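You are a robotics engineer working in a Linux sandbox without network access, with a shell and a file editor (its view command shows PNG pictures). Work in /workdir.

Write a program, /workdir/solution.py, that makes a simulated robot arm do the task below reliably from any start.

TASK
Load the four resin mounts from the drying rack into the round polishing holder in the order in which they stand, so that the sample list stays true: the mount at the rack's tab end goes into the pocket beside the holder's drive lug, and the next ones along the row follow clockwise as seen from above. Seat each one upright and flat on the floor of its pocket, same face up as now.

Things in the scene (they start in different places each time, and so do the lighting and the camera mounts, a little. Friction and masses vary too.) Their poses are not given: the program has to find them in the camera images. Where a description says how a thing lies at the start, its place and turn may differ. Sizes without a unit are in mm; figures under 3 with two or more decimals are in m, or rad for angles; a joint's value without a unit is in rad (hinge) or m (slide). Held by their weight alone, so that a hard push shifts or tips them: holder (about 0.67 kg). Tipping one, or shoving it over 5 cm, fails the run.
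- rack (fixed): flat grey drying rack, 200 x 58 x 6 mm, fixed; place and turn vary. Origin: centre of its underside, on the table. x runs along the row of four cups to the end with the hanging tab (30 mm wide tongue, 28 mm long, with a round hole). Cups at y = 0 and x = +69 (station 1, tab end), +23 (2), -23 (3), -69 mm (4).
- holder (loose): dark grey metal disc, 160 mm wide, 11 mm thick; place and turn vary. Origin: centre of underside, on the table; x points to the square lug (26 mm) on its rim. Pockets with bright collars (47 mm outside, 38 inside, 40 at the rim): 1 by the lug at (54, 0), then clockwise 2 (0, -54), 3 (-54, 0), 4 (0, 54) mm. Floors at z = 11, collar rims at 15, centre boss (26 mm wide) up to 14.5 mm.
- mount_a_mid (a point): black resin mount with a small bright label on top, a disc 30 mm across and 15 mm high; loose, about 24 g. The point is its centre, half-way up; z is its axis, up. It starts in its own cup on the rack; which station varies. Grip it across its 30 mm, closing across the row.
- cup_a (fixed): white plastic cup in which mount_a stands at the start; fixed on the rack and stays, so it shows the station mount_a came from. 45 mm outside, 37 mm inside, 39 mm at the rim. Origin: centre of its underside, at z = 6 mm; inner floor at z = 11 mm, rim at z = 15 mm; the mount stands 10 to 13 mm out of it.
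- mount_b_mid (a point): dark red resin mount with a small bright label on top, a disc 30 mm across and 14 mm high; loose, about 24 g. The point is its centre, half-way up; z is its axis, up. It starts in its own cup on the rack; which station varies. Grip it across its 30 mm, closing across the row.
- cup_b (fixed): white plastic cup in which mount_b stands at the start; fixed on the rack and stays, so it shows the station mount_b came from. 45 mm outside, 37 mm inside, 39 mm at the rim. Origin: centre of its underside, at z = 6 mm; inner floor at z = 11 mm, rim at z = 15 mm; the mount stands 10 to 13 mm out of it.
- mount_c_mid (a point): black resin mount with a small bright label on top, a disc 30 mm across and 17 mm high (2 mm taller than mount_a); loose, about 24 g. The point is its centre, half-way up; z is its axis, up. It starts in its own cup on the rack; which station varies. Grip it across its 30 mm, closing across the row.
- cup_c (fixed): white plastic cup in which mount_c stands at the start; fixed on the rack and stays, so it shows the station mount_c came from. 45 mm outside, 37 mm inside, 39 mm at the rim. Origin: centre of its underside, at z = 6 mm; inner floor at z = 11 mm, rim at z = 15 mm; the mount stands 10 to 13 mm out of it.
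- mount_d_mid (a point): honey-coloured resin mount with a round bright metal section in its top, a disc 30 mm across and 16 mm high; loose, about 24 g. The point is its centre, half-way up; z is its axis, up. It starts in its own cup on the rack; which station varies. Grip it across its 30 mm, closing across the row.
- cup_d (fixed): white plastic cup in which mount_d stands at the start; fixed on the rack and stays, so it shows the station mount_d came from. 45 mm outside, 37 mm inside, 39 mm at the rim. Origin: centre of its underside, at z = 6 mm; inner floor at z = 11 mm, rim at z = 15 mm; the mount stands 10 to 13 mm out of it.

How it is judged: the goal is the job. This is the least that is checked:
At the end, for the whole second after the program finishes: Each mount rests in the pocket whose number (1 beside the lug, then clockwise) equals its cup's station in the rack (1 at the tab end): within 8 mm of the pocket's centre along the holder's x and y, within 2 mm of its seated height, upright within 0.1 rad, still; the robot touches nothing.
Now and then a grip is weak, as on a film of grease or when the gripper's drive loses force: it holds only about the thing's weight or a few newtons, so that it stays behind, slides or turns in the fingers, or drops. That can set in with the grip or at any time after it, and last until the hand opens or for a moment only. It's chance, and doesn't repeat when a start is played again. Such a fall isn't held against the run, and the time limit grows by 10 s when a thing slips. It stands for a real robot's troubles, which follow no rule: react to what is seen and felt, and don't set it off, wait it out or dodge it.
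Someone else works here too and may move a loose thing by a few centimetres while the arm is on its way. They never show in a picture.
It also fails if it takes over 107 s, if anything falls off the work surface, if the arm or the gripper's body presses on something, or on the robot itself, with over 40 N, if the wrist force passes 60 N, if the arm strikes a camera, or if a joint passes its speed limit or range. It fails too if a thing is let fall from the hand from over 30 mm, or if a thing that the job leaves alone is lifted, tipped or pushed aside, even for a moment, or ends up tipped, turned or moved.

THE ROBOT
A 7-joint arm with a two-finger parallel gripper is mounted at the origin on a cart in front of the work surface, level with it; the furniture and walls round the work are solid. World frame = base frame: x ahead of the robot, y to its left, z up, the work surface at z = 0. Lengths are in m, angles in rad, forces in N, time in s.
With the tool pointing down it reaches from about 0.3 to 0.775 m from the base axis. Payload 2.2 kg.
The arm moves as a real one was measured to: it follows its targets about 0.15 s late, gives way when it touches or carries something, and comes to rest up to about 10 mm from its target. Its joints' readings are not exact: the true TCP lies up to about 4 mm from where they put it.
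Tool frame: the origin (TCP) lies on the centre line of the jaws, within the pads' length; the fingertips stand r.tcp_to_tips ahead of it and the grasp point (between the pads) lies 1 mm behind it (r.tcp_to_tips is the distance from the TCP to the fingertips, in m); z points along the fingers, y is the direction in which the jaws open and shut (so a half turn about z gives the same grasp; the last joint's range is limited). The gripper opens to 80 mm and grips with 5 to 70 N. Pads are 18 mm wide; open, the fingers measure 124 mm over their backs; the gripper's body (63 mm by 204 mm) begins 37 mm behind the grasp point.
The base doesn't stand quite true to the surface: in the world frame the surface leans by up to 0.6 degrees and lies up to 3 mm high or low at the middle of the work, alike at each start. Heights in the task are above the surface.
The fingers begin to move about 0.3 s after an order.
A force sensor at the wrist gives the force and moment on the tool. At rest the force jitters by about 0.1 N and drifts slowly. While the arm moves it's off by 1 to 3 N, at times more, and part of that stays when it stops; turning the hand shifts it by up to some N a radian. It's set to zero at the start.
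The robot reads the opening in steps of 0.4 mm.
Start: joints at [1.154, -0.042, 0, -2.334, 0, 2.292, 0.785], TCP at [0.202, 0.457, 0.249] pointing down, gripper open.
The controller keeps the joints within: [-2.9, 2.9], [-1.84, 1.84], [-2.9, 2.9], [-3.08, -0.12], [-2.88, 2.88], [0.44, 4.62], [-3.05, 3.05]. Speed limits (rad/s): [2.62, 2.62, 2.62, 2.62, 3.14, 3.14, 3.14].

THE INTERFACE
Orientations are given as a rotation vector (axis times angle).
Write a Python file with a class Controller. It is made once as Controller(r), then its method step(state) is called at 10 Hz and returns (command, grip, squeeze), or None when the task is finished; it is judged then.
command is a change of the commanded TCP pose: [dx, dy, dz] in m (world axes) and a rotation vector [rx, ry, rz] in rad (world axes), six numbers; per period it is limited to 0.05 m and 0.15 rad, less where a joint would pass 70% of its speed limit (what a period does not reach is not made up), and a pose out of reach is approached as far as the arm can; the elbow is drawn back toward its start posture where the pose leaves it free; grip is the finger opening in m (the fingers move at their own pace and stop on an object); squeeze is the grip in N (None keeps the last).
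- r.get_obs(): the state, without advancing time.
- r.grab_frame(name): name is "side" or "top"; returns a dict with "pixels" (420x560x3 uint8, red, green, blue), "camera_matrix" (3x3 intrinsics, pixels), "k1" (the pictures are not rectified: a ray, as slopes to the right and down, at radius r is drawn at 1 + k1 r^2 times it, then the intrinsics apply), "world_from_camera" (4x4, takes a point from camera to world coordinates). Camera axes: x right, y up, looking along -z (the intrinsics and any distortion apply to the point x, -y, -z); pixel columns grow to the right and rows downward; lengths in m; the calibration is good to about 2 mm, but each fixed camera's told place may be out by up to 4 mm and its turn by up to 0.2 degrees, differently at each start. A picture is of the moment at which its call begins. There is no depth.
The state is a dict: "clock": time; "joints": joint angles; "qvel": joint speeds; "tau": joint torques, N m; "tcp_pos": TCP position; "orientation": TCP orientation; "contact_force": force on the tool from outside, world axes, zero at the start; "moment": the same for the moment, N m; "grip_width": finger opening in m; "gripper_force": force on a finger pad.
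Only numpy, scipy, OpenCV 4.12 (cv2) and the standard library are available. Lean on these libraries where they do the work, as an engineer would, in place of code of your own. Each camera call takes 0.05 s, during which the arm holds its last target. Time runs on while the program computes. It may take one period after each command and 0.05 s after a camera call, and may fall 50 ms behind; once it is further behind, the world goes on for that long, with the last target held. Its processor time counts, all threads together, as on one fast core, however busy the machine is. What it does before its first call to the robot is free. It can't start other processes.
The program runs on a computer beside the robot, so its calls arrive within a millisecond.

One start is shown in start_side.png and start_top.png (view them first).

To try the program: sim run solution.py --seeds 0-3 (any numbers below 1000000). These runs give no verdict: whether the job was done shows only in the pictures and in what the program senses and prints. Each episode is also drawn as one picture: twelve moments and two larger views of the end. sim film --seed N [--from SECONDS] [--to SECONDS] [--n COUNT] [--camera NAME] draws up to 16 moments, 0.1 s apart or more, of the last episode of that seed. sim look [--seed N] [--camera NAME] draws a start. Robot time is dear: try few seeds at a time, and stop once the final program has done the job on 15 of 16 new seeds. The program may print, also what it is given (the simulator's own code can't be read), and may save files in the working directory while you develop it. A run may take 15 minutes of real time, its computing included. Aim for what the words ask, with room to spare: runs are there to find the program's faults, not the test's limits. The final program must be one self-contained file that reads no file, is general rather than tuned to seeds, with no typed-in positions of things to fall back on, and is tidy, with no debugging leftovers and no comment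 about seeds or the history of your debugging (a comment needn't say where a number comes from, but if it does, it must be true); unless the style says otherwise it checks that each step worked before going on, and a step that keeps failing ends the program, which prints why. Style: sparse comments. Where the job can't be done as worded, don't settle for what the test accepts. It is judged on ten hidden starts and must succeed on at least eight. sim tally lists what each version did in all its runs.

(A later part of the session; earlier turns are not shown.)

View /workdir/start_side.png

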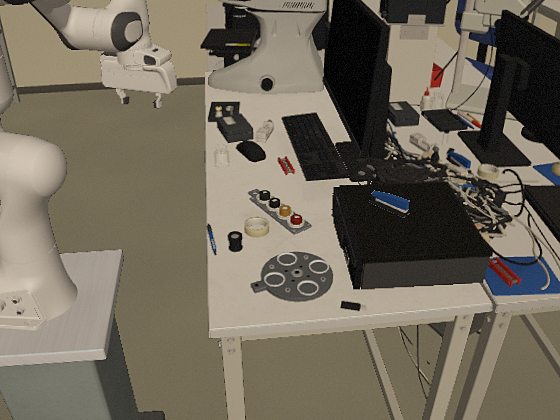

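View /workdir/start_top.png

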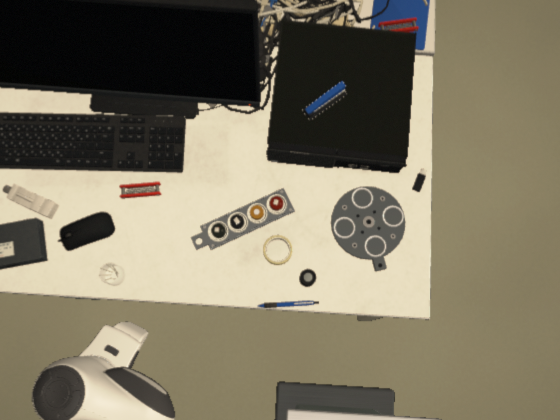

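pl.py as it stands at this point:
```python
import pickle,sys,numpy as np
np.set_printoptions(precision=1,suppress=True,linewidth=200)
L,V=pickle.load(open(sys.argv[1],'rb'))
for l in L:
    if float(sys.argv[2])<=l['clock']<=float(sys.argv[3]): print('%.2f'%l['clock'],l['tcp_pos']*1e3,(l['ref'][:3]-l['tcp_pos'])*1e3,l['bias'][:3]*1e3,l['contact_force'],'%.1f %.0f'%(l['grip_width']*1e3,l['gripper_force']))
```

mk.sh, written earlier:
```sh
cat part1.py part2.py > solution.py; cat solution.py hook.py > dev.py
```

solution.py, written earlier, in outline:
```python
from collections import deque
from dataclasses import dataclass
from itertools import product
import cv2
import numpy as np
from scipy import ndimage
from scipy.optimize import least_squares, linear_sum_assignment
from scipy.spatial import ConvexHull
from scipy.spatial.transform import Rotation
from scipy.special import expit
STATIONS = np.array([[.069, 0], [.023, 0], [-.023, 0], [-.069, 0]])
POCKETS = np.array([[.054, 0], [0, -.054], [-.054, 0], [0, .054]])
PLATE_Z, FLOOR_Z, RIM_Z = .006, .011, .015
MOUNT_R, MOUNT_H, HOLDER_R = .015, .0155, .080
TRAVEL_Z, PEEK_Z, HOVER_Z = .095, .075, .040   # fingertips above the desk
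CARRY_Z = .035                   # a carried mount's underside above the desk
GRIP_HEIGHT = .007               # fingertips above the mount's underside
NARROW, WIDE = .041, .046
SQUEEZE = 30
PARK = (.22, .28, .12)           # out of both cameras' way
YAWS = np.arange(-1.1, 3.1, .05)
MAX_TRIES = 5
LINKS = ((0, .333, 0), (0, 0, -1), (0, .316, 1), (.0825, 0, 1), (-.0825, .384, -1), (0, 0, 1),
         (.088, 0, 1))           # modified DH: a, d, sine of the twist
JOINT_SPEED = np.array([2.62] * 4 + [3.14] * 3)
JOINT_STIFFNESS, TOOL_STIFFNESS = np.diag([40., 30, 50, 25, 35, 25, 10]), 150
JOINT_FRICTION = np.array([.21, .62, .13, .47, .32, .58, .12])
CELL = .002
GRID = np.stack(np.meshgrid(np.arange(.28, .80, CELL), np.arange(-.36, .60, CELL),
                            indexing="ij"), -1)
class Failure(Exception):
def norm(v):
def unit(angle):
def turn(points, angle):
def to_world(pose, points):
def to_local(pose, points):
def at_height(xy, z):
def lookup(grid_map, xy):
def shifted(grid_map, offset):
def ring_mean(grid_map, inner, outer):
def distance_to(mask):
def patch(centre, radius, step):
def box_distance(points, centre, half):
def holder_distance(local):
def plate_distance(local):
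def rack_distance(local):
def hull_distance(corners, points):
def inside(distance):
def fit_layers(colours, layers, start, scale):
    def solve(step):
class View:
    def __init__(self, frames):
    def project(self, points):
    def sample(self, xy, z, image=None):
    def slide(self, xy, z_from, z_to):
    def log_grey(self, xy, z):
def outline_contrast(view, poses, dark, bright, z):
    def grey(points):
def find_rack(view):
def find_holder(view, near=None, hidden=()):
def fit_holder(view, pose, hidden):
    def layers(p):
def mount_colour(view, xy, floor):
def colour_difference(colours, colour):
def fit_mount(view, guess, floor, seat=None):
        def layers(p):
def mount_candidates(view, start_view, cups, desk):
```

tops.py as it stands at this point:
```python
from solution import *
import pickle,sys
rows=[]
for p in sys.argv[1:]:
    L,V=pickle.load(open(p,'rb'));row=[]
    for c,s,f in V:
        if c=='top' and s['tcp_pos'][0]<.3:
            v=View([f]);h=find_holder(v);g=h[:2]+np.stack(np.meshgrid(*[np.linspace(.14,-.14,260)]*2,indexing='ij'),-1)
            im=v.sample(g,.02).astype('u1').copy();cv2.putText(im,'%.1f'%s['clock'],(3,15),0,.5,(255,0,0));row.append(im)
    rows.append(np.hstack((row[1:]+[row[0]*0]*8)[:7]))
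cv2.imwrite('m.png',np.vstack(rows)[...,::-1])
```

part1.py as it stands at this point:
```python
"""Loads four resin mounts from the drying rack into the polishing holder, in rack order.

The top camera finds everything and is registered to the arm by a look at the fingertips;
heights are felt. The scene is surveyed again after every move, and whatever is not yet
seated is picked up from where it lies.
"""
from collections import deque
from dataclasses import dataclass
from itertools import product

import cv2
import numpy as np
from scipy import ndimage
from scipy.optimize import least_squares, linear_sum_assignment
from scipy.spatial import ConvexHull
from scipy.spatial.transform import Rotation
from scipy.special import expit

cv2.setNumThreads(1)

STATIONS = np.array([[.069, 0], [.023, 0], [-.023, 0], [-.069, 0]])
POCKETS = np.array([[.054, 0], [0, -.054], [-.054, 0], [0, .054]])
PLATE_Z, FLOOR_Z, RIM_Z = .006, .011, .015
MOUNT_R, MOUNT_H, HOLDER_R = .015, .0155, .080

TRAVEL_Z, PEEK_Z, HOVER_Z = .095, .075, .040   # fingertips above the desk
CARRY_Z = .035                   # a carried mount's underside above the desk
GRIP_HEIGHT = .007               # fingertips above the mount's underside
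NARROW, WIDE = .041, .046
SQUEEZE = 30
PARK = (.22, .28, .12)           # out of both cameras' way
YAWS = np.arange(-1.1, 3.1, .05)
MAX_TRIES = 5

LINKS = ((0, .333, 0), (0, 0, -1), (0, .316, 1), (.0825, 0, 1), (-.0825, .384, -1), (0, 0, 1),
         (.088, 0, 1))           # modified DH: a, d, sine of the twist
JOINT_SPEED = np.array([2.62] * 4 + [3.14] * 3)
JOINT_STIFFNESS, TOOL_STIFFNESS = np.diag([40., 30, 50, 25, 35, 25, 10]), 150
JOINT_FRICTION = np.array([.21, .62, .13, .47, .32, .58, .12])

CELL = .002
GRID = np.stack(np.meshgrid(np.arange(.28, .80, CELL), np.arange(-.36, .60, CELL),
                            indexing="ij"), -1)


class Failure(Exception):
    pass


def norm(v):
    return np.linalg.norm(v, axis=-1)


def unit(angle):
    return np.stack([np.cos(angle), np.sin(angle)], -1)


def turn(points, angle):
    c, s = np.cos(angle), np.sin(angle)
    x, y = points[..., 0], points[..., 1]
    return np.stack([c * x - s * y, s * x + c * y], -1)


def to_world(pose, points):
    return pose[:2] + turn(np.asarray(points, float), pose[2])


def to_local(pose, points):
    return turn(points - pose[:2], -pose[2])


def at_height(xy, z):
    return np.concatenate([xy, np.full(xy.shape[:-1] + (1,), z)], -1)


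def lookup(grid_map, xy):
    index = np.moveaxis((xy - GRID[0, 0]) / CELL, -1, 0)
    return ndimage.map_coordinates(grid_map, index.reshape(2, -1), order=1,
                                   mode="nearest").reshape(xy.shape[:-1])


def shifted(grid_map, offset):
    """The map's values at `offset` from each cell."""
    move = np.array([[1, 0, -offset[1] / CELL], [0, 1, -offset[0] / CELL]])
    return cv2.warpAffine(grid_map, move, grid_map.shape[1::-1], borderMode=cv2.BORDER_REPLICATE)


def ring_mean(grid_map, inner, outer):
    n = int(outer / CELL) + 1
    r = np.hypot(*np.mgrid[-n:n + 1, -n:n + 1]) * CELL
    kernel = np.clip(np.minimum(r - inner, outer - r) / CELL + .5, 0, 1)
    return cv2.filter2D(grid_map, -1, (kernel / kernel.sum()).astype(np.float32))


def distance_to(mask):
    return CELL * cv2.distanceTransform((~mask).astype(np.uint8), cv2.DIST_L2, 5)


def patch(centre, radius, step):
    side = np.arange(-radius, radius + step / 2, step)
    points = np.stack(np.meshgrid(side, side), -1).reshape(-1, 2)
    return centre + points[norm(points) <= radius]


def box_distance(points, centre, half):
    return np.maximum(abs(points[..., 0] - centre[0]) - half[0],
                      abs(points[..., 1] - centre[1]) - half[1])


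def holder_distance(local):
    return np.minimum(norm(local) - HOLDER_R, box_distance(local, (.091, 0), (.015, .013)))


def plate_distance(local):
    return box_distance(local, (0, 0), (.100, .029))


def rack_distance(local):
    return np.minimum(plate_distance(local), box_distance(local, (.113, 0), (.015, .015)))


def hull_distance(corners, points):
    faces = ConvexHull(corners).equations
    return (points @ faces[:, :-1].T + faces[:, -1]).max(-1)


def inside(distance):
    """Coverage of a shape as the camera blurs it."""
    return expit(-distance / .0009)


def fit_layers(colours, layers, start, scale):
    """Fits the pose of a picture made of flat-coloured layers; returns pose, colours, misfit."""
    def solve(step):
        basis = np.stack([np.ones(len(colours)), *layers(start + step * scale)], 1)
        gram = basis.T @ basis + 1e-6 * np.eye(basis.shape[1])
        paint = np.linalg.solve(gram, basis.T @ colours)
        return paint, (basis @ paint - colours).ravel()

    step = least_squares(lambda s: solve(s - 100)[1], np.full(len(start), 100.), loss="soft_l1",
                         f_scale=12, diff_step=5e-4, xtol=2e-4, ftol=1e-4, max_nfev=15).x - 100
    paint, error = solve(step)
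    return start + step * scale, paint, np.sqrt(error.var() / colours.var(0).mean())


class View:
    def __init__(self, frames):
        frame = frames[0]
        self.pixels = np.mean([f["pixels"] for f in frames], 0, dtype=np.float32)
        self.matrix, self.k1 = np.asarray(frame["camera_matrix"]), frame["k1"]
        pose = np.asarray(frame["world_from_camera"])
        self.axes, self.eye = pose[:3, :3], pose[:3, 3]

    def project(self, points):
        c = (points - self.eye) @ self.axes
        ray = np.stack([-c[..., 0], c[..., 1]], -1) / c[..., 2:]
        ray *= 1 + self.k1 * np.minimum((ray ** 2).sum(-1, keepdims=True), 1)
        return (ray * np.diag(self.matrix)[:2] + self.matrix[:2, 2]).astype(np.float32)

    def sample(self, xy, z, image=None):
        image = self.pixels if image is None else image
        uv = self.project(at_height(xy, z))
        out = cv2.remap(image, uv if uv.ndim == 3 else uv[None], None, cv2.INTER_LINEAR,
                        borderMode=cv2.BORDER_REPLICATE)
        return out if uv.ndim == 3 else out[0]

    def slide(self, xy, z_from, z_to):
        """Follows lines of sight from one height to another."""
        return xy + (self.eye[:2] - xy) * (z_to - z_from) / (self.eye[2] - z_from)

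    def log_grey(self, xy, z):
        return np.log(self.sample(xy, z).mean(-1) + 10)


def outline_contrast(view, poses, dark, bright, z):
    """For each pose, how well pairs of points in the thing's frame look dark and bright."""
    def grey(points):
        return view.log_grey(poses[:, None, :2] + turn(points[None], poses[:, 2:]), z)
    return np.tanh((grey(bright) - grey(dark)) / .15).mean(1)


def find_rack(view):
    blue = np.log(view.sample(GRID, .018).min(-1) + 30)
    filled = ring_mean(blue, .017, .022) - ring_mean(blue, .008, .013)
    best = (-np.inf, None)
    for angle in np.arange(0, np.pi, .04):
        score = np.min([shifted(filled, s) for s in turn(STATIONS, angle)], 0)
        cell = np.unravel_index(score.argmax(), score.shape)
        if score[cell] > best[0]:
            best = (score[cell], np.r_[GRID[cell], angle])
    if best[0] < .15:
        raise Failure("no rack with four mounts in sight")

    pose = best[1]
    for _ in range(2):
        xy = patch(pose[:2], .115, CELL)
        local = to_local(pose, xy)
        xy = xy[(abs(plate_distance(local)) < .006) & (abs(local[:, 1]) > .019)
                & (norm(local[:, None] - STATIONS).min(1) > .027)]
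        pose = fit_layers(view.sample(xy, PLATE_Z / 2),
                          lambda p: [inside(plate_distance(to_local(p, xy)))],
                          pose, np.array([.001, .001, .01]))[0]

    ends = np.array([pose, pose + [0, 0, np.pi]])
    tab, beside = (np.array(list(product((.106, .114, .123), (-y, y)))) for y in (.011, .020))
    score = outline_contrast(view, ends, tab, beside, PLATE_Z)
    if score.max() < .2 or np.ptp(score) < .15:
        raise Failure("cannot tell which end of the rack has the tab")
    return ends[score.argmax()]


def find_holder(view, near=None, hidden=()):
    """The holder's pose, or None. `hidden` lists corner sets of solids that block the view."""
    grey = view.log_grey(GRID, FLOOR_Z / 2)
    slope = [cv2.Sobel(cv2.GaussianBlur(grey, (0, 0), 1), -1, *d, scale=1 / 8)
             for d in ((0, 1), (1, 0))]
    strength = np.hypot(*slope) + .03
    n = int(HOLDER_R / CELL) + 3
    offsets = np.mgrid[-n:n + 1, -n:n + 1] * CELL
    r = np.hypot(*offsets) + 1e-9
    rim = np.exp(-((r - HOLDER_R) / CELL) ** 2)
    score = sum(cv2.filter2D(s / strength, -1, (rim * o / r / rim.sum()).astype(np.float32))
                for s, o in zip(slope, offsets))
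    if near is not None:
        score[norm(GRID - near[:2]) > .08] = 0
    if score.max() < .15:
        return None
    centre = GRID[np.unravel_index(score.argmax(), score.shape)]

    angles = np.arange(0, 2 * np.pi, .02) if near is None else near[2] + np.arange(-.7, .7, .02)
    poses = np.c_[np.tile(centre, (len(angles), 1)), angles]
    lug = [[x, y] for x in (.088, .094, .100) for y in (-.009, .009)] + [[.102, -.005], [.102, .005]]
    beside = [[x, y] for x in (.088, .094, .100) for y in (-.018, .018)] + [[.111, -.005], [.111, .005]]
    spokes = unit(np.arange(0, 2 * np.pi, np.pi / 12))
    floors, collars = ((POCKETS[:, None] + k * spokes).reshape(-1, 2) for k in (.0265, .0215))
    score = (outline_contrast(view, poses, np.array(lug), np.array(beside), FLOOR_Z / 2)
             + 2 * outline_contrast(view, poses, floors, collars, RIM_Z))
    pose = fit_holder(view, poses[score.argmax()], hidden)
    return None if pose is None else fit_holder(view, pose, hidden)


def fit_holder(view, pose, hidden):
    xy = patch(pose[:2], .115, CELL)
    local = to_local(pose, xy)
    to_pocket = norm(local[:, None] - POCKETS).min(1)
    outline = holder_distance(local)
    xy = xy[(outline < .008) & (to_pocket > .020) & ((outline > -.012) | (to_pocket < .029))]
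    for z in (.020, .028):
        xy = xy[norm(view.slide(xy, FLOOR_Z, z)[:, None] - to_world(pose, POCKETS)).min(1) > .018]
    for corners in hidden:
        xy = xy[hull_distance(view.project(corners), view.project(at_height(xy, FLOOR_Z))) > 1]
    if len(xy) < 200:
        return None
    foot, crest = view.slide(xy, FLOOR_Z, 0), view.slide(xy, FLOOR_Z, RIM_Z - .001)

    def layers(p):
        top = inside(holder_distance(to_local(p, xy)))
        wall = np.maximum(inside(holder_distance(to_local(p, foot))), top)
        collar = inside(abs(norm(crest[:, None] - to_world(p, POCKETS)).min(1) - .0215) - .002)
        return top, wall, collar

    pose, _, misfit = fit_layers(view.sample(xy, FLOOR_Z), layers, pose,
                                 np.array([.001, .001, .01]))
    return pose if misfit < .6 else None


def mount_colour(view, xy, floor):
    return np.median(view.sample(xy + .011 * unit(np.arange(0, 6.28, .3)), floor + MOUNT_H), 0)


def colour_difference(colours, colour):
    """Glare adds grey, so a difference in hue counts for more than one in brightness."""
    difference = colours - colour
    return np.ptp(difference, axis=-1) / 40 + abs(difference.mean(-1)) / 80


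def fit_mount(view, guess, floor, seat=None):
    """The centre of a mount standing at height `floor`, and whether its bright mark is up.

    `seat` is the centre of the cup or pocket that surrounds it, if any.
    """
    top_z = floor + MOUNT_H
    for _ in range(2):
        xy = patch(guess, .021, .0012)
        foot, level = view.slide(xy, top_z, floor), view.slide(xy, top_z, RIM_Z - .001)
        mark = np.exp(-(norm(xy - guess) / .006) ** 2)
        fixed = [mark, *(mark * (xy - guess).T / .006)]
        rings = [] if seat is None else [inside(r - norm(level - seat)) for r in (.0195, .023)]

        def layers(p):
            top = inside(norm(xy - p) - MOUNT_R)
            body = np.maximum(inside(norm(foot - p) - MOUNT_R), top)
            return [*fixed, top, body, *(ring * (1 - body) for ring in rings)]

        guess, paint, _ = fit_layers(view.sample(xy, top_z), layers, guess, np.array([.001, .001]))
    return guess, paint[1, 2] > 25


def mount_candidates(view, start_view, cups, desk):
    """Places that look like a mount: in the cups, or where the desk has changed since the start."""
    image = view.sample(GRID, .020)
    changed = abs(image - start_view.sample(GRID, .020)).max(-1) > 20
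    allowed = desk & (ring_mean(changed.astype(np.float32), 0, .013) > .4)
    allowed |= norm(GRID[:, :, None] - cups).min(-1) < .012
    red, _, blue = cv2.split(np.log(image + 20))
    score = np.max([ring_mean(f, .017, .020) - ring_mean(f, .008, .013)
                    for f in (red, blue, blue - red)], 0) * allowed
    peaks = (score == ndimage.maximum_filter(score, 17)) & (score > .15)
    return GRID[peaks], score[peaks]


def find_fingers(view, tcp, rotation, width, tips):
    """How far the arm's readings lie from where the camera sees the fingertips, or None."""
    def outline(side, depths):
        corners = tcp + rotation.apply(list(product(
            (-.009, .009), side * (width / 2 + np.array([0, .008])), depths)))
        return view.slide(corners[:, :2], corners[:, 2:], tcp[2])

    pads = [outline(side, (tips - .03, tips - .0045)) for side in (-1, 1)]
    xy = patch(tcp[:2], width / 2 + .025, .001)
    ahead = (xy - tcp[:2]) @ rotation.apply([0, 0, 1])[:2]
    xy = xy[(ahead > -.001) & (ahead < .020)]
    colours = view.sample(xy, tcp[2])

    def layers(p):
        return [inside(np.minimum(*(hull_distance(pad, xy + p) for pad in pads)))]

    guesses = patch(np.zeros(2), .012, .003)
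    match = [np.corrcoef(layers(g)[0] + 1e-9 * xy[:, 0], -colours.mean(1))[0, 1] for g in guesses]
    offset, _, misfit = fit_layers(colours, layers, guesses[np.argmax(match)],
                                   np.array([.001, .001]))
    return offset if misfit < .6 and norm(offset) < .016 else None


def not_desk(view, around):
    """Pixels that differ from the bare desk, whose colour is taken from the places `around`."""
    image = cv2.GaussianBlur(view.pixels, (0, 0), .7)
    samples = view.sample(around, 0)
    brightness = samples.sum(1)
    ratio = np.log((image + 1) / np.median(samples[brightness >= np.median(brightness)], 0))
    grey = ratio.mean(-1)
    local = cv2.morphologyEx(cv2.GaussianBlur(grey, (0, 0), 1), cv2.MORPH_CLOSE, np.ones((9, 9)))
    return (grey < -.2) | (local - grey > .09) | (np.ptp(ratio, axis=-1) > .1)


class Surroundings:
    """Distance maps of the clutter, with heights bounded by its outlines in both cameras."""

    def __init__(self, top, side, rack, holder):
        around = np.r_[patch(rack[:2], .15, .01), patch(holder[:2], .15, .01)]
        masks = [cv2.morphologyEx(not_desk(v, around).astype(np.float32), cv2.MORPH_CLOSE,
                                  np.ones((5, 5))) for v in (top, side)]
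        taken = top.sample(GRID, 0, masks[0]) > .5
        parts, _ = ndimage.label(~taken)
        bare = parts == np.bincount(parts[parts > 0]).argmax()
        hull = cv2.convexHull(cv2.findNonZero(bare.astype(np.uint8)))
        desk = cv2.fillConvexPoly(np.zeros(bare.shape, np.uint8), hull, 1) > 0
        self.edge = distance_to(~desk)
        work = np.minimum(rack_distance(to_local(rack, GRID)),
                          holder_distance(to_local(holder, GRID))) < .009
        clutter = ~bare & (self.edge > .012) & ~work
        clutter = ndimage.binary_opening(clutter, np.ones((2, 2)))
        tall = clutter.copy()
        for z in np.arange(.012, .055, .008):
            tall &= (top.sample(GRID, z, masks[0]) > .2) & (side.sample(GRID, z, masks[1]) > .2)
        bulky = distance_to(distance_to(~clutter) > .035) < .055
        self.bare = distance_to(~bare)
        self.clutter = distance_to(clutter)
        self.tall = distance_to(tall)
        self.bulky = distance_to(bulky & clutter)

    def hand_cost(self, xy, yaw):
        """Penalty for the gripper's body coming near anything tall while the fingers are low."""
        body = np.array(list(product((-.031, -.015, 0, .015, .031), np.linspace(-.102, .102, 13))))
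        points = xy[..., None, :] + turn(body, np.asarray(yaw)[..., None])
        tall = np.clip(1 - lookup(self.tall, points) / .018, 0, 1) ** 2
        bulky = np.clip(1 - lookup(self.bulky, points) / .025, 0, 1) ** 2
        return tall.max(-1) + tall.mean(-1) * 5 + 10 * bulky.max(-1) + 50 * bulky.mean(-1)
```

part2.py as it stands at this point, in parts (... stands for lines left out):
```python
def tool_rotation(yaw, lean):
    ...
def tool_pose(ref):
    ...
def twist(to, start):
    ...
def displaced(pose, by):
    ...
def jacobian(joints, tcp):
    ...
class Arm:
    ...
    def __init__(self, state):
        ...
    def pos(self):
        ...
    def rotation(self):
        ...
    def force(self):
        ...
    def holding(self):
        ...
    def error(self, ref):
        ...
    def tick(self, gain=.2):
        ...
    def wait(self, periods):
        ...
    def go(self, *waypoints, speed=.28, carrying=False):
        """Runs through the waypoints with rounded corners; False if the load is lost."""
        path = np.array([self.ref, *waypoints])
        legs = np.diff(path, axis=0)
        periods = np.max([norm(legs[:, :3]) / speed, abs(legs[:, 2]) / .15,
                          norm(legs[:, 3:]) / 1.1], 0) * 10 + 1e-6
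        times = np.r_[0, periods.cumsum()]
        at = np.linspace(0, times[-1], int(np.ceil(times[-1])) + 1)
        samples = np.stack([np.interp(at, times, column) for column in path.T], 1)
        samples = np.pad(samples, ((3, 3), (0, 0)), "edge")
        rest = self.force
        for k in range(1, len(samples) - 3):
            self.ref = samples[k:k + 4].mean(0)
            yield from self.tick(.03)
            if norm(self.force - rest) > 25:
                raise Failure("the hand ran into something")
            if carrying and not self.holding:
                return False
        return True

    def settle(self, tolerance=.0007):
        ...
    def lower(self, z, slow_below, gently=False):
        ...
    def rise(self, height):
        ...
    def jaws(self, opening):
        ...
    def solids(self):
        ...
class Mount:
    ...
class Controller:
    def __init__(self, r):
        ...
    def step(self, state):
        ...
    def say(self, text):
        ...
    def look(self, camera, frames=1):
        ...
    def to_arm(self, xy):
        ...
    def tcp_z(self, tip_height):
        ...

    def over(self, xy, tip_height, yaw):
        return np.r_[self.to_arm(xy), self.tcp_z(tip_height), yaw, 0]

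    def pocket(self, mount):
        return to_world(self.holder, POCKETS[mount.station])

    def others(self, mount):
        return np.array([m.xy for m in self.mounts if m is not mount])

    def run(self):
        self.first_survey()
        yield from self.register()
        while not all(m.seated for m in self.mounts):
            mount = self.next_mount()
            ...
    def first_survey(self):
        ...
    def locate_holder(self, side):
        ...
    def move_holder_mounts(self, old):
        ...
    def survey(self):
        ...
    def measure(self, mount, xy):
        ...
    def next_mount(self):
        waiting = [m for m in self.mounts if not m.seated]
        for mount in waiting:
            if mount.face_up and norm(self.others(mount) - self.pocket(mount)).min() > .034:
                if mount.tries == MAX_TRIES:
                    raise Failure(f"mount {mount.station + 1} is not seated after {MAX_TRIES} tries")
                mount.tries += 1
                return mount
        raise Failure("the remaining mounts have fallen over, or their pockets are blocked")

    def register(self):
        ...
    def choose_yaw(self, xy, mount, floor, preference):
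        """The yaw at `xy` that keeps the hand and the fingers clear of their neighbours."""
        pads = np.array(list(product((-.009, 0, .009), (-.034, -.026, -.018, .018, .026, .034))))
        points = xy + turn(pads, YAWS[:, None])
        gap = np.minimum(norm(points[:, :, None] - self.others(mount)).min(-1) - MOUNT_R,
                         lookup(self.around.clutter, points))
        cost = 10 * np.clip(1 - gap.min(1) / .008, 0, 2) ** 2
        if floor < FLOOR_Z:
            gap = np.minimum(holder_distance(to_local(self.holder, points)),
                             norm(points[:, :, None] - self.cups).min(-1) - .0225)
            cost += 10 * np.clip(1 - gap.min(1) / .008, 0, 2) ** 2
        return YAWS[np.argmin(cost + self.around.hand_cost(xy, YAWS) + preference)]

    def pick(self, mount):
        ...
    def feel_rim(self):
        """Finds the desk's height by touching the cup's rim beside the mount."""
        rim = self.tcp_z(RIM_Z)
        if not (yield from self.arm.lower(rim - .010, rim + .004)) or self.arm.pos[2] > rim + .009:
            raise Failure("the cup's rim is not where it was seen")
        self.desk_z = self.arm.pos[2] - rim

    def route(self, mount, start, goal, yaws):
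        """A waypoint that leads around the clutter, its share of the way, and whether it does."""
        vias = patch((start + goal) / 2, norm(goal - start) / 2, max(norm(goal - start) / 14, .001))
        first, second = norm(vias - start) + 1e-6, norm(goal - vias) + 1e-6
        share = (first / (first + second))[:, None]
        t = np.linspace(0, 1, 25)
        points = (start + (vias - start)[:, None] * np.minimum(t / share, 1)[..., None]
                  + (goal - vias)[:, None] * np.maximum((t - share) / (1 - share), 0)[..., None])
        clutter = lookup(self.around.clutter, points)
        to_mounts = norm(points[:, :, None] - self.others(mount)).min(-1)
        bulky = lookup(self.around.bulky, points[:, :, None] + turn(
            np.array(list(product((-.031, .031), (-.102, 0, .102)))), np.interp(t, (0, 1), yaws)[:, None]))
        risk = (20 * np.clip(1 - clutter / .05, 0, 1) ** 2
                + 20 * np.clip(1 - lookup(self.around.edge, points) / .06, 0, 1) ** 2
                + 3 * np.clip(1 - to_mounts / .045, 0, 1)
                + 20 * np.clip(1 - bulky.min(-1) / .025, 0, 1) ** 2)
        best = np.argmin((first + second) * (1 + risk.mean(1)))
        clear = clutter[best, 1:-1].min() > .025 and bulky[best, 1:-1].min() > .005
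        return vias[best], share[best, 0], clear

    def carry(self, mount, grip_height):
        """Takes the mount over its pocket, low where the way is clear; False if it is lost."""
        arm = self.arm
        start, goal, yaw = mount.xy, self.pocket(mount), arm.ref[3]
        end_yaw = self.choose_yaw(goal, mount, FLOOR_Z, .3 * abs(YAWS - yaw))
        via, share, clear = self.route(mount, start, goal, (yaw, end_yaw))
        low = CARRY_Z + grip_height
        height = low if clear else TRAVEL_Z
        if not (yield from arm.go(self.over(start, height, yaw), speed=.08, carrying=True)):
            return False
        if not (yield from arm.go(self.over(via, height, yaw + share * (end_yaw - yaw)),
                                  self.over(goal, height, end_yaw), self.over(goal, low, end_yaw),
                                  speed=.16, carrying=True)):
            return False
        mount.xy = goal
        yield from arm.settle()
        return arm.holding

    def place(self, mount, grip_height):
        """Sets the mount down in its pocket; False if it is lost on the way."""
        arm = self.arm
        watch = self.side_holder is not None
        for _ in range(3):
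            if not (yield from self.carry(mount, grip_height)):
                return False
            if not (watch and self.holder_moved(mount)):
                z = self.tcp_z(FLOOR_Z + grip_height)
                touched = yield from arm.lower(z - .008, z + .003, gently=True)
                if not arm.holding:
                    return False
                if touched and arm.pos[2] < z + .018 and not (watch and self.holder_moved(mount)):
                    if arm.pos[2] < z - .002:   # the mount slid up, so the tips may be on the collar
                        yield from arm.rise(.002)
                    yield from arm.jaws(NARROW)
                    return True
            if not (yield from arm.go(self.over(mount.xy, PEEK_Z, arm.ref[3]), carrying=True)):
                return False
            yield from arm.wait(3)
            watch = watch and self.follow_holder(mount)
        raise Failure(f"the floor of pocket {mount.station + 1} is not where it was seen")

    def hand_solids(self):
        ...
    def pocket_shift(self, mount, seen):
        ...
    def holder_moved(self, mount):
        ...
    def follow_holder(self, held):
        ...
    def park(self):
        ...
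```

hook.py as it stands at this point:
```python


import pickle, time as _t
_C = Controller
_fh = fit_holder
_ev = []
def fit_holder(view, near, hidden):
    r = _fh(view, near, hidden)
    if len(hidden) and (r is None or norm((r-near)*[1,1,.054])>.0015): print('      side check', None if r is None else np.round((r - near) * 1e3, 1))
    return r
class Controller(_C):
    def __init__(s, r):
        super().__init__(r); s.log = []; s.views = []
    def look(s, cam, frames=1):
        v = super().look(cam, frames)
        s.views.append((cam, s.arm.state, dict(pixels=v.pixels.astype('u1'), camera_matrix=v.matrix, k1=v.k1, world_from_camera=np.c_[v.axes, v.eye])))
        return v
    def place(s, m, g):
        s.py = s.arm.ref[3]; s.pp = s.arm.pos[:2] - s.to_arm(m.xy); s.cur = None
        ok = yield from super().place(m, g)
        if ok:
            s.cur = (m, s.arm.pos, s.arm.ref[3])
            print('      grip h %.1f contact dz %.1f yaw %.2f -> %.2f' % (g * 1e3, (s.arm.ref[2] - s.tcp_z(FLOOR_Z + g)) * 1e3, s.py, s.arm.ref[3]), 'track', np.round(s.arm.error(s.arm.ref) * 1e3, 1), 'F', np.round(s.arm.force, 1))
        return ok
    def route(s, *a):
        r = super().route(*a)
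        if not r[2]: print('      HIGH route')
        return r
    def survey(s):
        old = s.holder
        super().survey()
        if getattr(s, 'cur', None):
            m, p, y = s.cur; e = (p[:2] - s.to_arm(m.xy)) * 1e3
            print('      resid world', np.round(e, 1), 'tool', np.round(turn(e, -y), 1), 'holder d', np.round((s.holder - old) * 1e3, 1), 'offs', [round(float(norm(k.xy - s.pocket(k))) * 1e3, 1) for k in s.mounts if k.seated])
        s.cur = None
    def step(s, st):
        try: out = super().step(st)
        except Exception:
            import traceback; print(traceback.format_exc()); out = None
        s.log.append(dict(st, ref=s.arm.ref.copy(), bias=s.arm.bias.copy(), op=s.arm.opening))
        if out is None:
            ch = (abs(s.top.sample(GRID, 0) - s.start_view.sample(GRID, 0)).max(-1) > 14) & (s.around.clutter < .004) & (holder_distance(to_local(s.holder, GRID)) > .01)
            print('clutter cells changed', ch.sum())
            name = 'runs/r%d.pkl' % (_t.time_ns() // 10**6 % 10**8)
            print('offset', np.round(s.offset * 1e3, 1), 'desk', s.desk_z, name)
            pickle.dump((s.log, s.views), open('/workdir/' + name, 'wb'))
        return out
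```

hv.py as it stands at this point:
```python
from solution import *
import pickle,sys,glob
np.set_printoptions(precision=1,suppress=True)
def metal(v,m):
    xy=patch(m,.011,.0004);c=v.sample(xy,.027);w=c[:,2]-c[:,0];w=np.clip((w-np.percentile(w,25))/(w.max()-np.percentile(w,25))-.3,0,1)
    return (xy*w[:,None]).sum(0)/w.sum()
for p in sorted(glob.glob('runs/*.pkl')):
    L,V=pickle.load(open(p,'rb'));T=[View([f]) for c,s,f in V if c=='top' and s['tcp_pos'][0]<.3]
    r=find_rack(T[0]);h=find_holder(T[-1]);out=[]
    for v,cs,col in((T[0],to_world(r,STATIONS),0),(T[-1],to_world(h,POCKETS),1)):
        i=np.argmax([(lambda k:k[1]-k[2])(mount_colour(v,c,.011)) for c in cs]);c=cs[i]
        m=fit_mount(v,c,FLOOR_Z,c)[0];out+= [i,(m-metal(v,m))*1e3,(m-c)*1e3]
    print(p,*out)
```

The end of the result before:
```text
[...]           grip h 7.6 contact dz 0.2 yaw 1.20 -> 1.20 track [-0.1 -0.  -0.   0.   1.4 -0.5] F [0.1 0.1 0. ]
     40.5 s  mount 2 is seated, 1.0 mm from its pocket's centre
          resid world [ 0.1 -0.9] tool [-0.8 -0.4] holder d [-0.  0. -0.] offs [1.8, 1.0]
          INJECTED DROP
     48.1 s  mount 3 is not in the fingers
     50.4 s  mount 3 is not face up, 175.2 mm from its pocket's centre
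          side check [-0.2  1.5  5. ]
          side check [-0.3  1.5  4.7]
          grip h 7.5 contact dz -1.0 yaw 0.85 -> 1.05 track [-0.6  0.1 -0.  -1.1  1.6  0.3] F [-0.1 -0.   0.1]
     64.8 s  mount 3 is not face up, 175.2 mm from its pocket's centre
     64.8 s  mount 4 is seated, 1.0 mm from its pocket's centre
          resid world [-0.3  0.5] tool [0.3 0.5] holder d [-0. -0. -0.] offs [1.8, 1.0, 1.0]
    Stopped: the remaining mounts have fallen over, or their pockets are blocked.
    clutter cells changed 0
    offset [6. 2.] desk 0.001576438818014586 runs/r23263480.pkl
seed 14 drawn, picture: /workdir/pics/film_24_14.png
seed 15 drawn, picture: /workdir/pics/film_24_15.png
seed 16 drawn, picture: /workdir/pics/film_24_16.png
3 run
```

```bash
cd /workdir; sed -i 's/np.linspace(.14,-.14,260)/np.linspace(.22,-.22,360)/; s/\[:7\]/[-5:]/; s/(row\[1:\]+\[row\[0\]\*0\]\*8)/row/' tops.py; python3 tops.py runs/r23260283.pkl runs/r23349792.pkl runs/r23263480.pkl;  python3 pl.py runs/r23349792.pkl 21 23.1;echo; python3 pl.py runs/r23349792.pkl 29.8 31.6; echo; python3 pl.py runs/r23349792.pkl 52.4 53.6; sim film --seed 15 --from 52.8 --to 53.9 --n 12
```

View /workdir/m.png

```text
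21.01 [583.2   2.1  33.8] [ 0.7 -0.7 -2.6] [ 2.4 -0.   0.3] [ 0.5 -0.   0.1] 46.1 0
21.11 [583.6   2.2  32.5] [ 0.3 -0.7 -2.5] [ 2.4 -0.2  0.4] [ 0.6 -0.8 -0.4] 46.1 0
21.21 [583.9   2.1  31.8] [ 0.  -0.7 -2.9] [ 2.4 -0.3  0.4] [ 0.6 -0.7  0.4] 46.1 0
21.31 [583.8   2.   30.9] [ 0.1 -0.5 -3.2] [ 2.4 -0.4  0.4] [ 0.3 -0.4  0.3] 46.1 0
21.41 [583.7   1.8  29.8] [ 0.2 -0.4 -2.1] [ 2.5 -0.5  0.3] [ 0.7 -0.5  0.2] 46.1 0
21.51 [583.5   1.8  28.6] [ 0.4 -0.4 -0.9] [ 2.6 -0.5  0.2] [ 0.5 -0.4  0.2] 46.1 0
21.61 [583.3   2.   28.2] [ 0.6 -0.5 -0.5] [ 2.6 -0.6  0.2] [ 0.3 -0.5  0.7] 46.1 0
21.71 [583.4   2.1  28.2] [ 0.5 -0.6 -0.6] [ 2.7 -0.7  0.1] [ 0.2 -0.6  0.3] 46.1 0
21.81 [583.4   2.1  28.2] [ 0.5 -0.7 -0.6] [ 2.7 -0.7  0.1] [ 0.4 -0.3  0.4] 46.1 0
21.91 [583.4   2.1  28.2] [ 0.5 -0.7 -0.6] [ 2.8 -0.8  0. ] [ 0.5 -0.5  0.4] 46.1 0
22.01 [583.4   2.1  28.2] [ 0.5 -0.7 -0.6] [ 2.8 -0.9 -0.1] [ 0.5 -0.6  0.2] 39.7 0
22.11 [583.4   2.1  28.2] [ 0.5 -0.6 -0.6] [ 2.9 -0.9 -0.1] [ 0.6 -0.7  0.2] 30.2 0
22.21 [583.4   2.1  28.2] [ 0.5 -0.6 -0.6] [ 2.9 -1.  -0.2] [ 0.4 -0.8  0.5] 28.7 30
22.31 [583.4   2.1  28.2] [ 0.5 -0.6  1. ] [ 3.  -1.  -0.2] [ 0.3 -0.5  0.7] 28.7 30
22.41 [583.4   2.1  28.3] [ 0.5 -0.6  4. ] [ 3.  -1.  -0.2] [ 0.7 -0.6  0.5] 29.1 2
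22.51 [583.4   2.1  28.3] [ 0.5 -0.6  8.6] [ 3.  -1.  -0.2] [ 0.5 -0.4  0.1] 29.1 2
22.61 [584.    2.1  29.5] [-0.1 -0.6 13.6] [ 3.  -1.1 -0.2] [ 0.9 -1.  -0.6] 29.1 2
22.71 [585.6   2.1  32.6] [-1.7 -0.6 15. ] [ 2.9 -1.1 -0.1] [ 0.2 -0.5 -0.9] 29.1 2
22.81 [587.1   2.2  37.9] [-3.2 -0.7 12.8] [ 2.8 -1.1 -0. ] [0.1 0.9 1.2] 28.0 1
22.91 [588.2   2.3  44.4] [-4.3 -0.8 10. ] [ 2.7 -1.1 -0. ] [ 1.2 -0.2  0.6] 8.3 0
23.01 [588.2   2.2  49.4] [-4.3 -0.7 12.3] [ 2.6 -1.1 -0. ] [0.7 0.2 0.6] 1.1 0

29.88 [585.6   1.8  29.8] [ 0.2 -0.3 -2.1] [ 2.5 -0.2  0.3] [ 0.5 -0.5  0.3] 46.1 0
29.98 [585.4   1.8  28.6] [ 0.4 -0.3 -0.9] [ 2.6 -0.2  0.2] [0.3 0.2 0.2] 46.1 0
30.08 [585.2   1.9  28.2] [ 0.6 -0.4 -0.5] [ 2.6 -0.3  0.2] [ 0.5 -0.5  0.5] 46.1 0
30.18 [585.3   2.   28.3] [ 0.5 -0.5 -0.6] [ 2.7 -0.3  0.1] [ 0.4 -0.4  0.6] 46.1 0
30.28 [585.3   2.1  28.2] [ 0.6 -0.6 -0.6] [ 2.7 -0.4  0.1] [ 0.4 -0.3  0.4] 46.1 0
30.38 [585.3   2.1  28.3] [ 0.5 -0.6 -0.6] [ 2.8 -0.5  0. ] [ 0.3 -0.5  0.2] 46.1 0
30.48 [585.3   2.1  28.2] [ 0.5 -0.6 -0.6] [ 2.8 -0.5 -0.1] [ 0.3 -0.5  0.4] 39.7 0
30.58 [585.3   2.   28.3] [ 0.5 -0.5 -0.6] [ 2.9 -0.6 -0.1] [ 0.2 -0.7  0.3] 30.2 0
30.68 [585.3   2.   28.3] [ 0.5 -0.6 -0.6] [ 3.  -0.6 -0.2] [ 0.2 -0.5  0.4] 28.4 30
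30.78 [585.3   2.   28.2] [ 0.5 -0.5  1. ] [ 3.  -0.6 -0.2] [-0.6  0.2  3. ] 28.4 30
30.88 [585.4   2.2  28.3] [ 0.4 -0.7  4. ] [ 3.  -0.7 -0.2] [ 0.2 -0.3  0.4] 29.1 1
30.98 [585.4   2.2  28.4] [ 0.4 -0.7  8.5] [ 3.  -0.7 -0.2] [ 0.3 -0.5  0.1] 29.1 1
31.08 [586.    2.2  29.5] [-0.2 -0.7 13.5] [ 3.  -0.7 -0.2] [ 0.6 -0.2 -0.2] 29.1 1
31.18 [587.6   2.3  32.7] [-1.8 -0.8 14.9] [ 2.9 -0.7 -0.1] [ 0.4 -0.2  0.1] 29.1 1
31.28 [589.1   2.4  38. ] [-3.2 -1.  12.7] [ 2.8 -0.8 -0. ] [1.  0.5 0.7] 28.4 0
31.38 [590.1   2.6  44.3] [-4.3 -1.1 10.1] [ 2.7 -0.8 -0. ] [ 0.8 -1.1  0.3] 8.7 0
31.48 [590.1   2.5  49.3] [-4.3 -1.  12.5] [ 2.6 -0.8 -0. ] [ 0.3 -0.4 -0. ] 1.1 0
31.58 [589.5   2.4  52.7] [-3.7 -0.9 20.2] [ 2.5 -0.8 -0. ] [ 1.  -0.6  0.2] 0.4 0

52.42 [546.6 167.4  49.2] [ -7.3 -38.6   3.1] [1.7 1.3 0.3] [-0.8 -0.6  0.1] 28.0 30
52.52 [545.8 150.2  49.1] [ -7.9 -36.9   3.2] [1.6 1.4 0.4] [-0.8 -0.1 -0.3] 28.0 30
52.62 [544.2 133.5  49.4] [ -7.9 -35.7   2.9] [1.5 1.5 0.5] [-0.7 -0.5  0.2] 28.0 30
52.72 [542.2 118.1  49.8] [ -7.3 -35.8   2.4] [1.3 1.6 0.5] [ 0.7 -0.4 -0.2] 28.0 30
52.82 [540.1 103.1  50.2] [ -6.6 -36.3   2.1] [1.3 1.7 0.6] [-0.4 -0.6  0.5] 28.0 30
52.92 [538.2  88.   50.5] [ -6.1 -36.7   1.8] [1.2 1.7 0.7] [0.1 0.1 0.2] 32.1 0
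53.02 [536.5  72.5  50.8] [ -5.7 -36.7   1.4] [1.1 1.8 0.7] [ 1.2 -0.6  1.2] 32.9 0
53.12 [534.8  57.   51.1] [ -5.3 -36.6   1.2] [1.1 1.8 0.7] [ 0.5 -1.7 -0.1] 26.8 0
53.22 [533.1  41.5  51.2] [ -4.9 -36.7   1. ] [1.  1.9 0.8] [-0.1 -0.8 -0.3] 17.4 0
53.32 [531.5  26.1  51.4] [ -3.3 -21.2   4.6] [1.  2.  0.8] [ 1.2 -0.7 -0.4] 7.2 0
53.42 [529.9  11.   51.6] [-1.7 -6.1 11.9] [0.9 2.  0.8] [ 0.7 -2.2  0.8] 1.1 0
53.52 [529.2   2.7  53. ] [-1.   2.1 21.7] [0.9 2.1 0.8] [ 0.1 -2.5 -0.3] 0.4 0
picture: /workdir/pics/part_3_15.png
```

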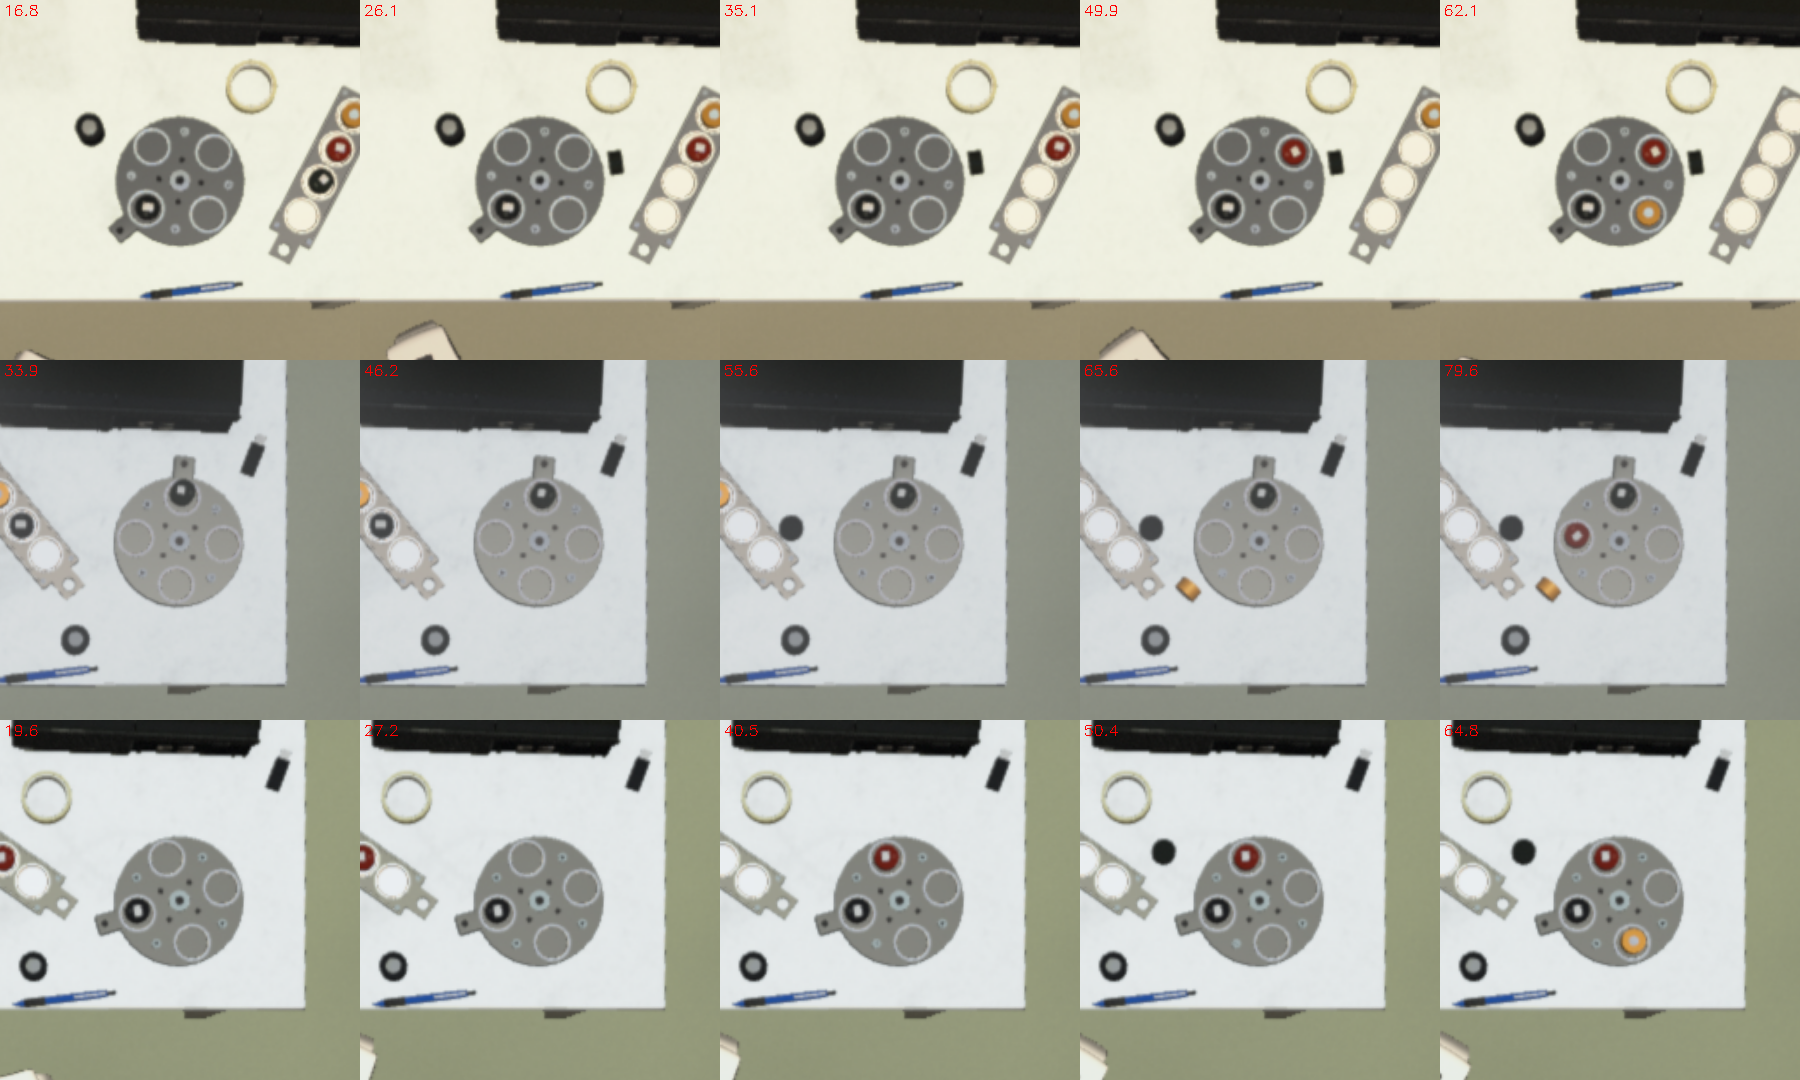

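```bash
cd /workdir; python3 - <<'E'
def rep(a,b):
    global s
    assert s.count(a)==1,a
    s=s.replace(a,b)
s=open('part1.py').read()
a=s.index("TRAVEL_Z, PEEK_Z");b=s.index("LINKS = ")
s=s[:a]+'''TRAVEL_Z, PEEK_Z, HOVER_Z = .095, .075, .040   # fingertips above the desk
CARRY_Z = (.022, .036, .080)   # a load's underside, to pass over rims, mounts and clutter
GRIP_HEIGHT = .007             # fingertips above the mount's underside
NARROW, WIDE = .041, .046
SQUEEZE = 30
PARK = (.22, .28, .12)         # out of both cameras' way
YAWS = np.arange(-1.1, 3.1, .05)
MAX_TRIES = 6

BODY = np.array(list(product((-.031, -.015, 0, .015, .031), np.linspace(-.102, .102, 13))))
PADS = np.array(list(product((-.009, 0, .009), (-.034, -.026, -.018, .018, .026, .034))))
LOAD = np.array([*product((-.015, .015), (-.006, .006)), *product((-.009, .009), (-.028, -.017, .017, .028))])

'''+s[b:]
rep('''        body = np.array(list(product((-.031, -.015, 0, .015, .031), np.linspace(-.102, .102, 13))))
        points = xy[..., None, :] + turn(body, np.asarray(yaw)[..., None])
''','''        points = xy + turn(BODY, yaws[:, None])
''')
rep("def hand_cost(self, xy, yaw):","def hand_cost(self, xy, yaws):")
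open('part1.py','w').write(s)
s=open('part2.py').read()
rep('''        pads = np.array(list(product((-.009, 0, .009), (-.034, -.026, -.018, .018, .026, .034))))
        points = xy + turn(pads, YAWS[:, None])
        gap = np.minimum(norm(points[:, :, None] - self.others(mount)).min(-1) - MOUNT_R,
                         lookup(self.around.clutter, points))
''','''        points = xy + turn(PADS, YAWS[:, None])
        gap = np.minimum(self.gap_to_others(mount, points), lookup(self.around.clutter, points))
''')
rep('''    def others(self, mount):
        return np.array([m.xy for m in self.mounts if m is not mount])
''','''    def gap_to_others(self, mount, points):
        return np.min([norm(points - m.xy) for m in self.mounts if m is not mount], 0) - MOUNT_R
''')
rep("norm(self.others(mount) - self.pocket(mount)).min() > .034","self.gap_to_others(mount, self.pocket(mount)) > .019")
rep("yield from self.tick(.03)","yield from self.tick(np.array([.03, .03, .15 if carrying else .03, .03, .03, .03]))")
a=s.index("    def route(self");b=s.index("    def place(self")
s=s[:a]+'''    def route(self, mount, start, goal, yaws):
        """Points and yaws along the two-legged way that best avoids the other things."""
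        length = norm(goal - start)
        vias = patch((start + goal) / 2, .7 * length + .001, length / 12 + .001)
        first, second = norm(vias - start) + 1e-6, norm(goal - vias) + 1e-6
        share = (first / (first + second))[:, None]
        t = np.linspace(0, 1, int(length / .008) + 2)
        points = (start + (vias - start)[:, None] * np.minimum(t / share, 1)[..., None]
                  + (goal - vias)[:, None] * np.maximum((t - share) / (1 - share), 0)[..., None])
        yaws = np.interp(t, (0, 1), yaws)
        ends = points[:, :, None] + turn(np.array([[0, -.085], [0, .085]]), yaws[:, None])
        gaps = ((lookup(self.around.clutter, points), .06), (lookup(self.around.edge, points), .06),
                (self.gap_to_others(mount, points), .05), (lookup(self.around.bulky, ends).min(-1), .06))
        risk = sum(30 * np.clip(1 - gap / wanted, 0, 1) ** 2 for gap, wanted in gaps)
        return points[np.argmin((first + second) * (1 + risk.mean(1)))], yaws

    def carry_heights(self, mount, points, yaws):
        """As low as the way allows, so that a mount that slips out is unlikely to turn over."""
        load, body = (points[:, None] + turn(shape, yaws[:, None]) for shape in (LOAD, BODY))
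        raised = ((self.gap_to_others(mount, load).min(1) < .008)
                  | (lookup(self.around.tall, body).min(1) < .004))
        high = ((lookup(self.around.clutter, load).min(1) < .008)
                | (lookup(self.around.bulky, body).min(1) < .002))
        return ndimage.maximum_filter1d(np.take(CARRY_Z, np.maximum(raised, 2 * high)), 7)

    def carry(self, mount, grip_height):
        """Takes the mount over its pocket; False if it is lost on the way."""
        arm = self.arm
        goal, yaw = self.pocket(mount), arm.ref[3]
        end_yaw = self.choose_yaw(goal, mount, FLOOR_Z, .3 * abs(YAWS - yaw))
        points, yaws = self.route(mount, mount.xy, goal, (yaw, end_yaw))
        heights = self.carry_heights(mount, points, yaws) + grip_height
        lift = np.r_[arm.ref[:2], self.tcp_z(heights[0]), yaw, 0]
        way = [*map(self.over, points[1:], heights[1:], yaws[1:]),
               self.over(goal, CARRY_Z[0] + grip_height, end_yaw)]
        if not ((yield from arm.go(lift, speed=.05, carrying=True))
                and (yield from arm.go(*way, speed=.12, carrying=True))):
            return False
        mount.xy = goal
        yield from arm.settle()
        return arm.holding

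'''+s[b:]
open('part2.py','w').write(s)
s=open('hook.py').read()
a=s.index("    def route(s");b=s.index("    def survey(s")
s=s[:a]+'''    def carry_heights(s, *a):
        r = super().carry_heights(*a)
        if r.max() > .03: print('      heights', ''.join('_-^'[CARRY_Z.index(x)] for x in r))
        return r
'''+s[b:]
open('hook.py','w').write(s)
E
sh mk.sh; cat > tr.py <<'E'
from solution import *
import pickle,glob,time
ims=[]
for p in sorted(glob.glob('runs/*.pkl')):
    L,V=pickle.load(open(p,'rb'))
    class R:
        tcp_to_tips=.008
        def grab_frame(s,n): return next(f for c,_,f in V if c==n)
    c=Controller(R());c.first_survey();im=c.top.sample(GRID,.01).astype('u1').copy();tt=0
    for m in c.mounts:
        askew=abs((YAWS-c.rack[2]+np.pi/2)%np.pi-np.pi/2);y=c.choose_yaw(m.xy,m,FLOOR_Z,2*askew**2+100*np.clip(askew-.7,0,1)+.1*abs(YAWS-1))
        t=time.process_time();g=c.pocket(m);y2=c.choose_yaw(g,m,FLOOR_Z,.3*abs(YAWS-y));pts,ys=c.route(m,m.xy,g,(y,y2));h=c.carry_heights(m,pts,ys);tt=max(tt,time.process_time()-t)
        px=lambda q:np.round((q-GRID[0,0])/CELL)[...,::-1].astype('i4')
        for q,z in zip(pts,h): cv2.circle(im,tuple(px(q).tolist()),1,[(0,160,0),(0,0,255),(255,0,0)][CARRY_Z.index(z)],-1)
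        m.xy=g
    print(round(tt,2),end=' ');ims.append(cv2.resize(im[::-1,::-1][50:230,40:380],None,fx=1.35,fy=1.35))
while len(ims)%4: ims.append(ims[0]*0)
cv2.imwrite('m.png',np.vstack([np.hstack(ims[i:i+4]) for i in range(0,len(ims),4)])[...,::-1])
E
OMP_NUM_THREADS=1 python3 tr.py
```

View /workdir/m.png

```text
0.02 0.02 0.01 0.01 0.02 0.01 0.02 0.01 0.02 0.02 0.02 0.02 0.01 0.02 0.02
```

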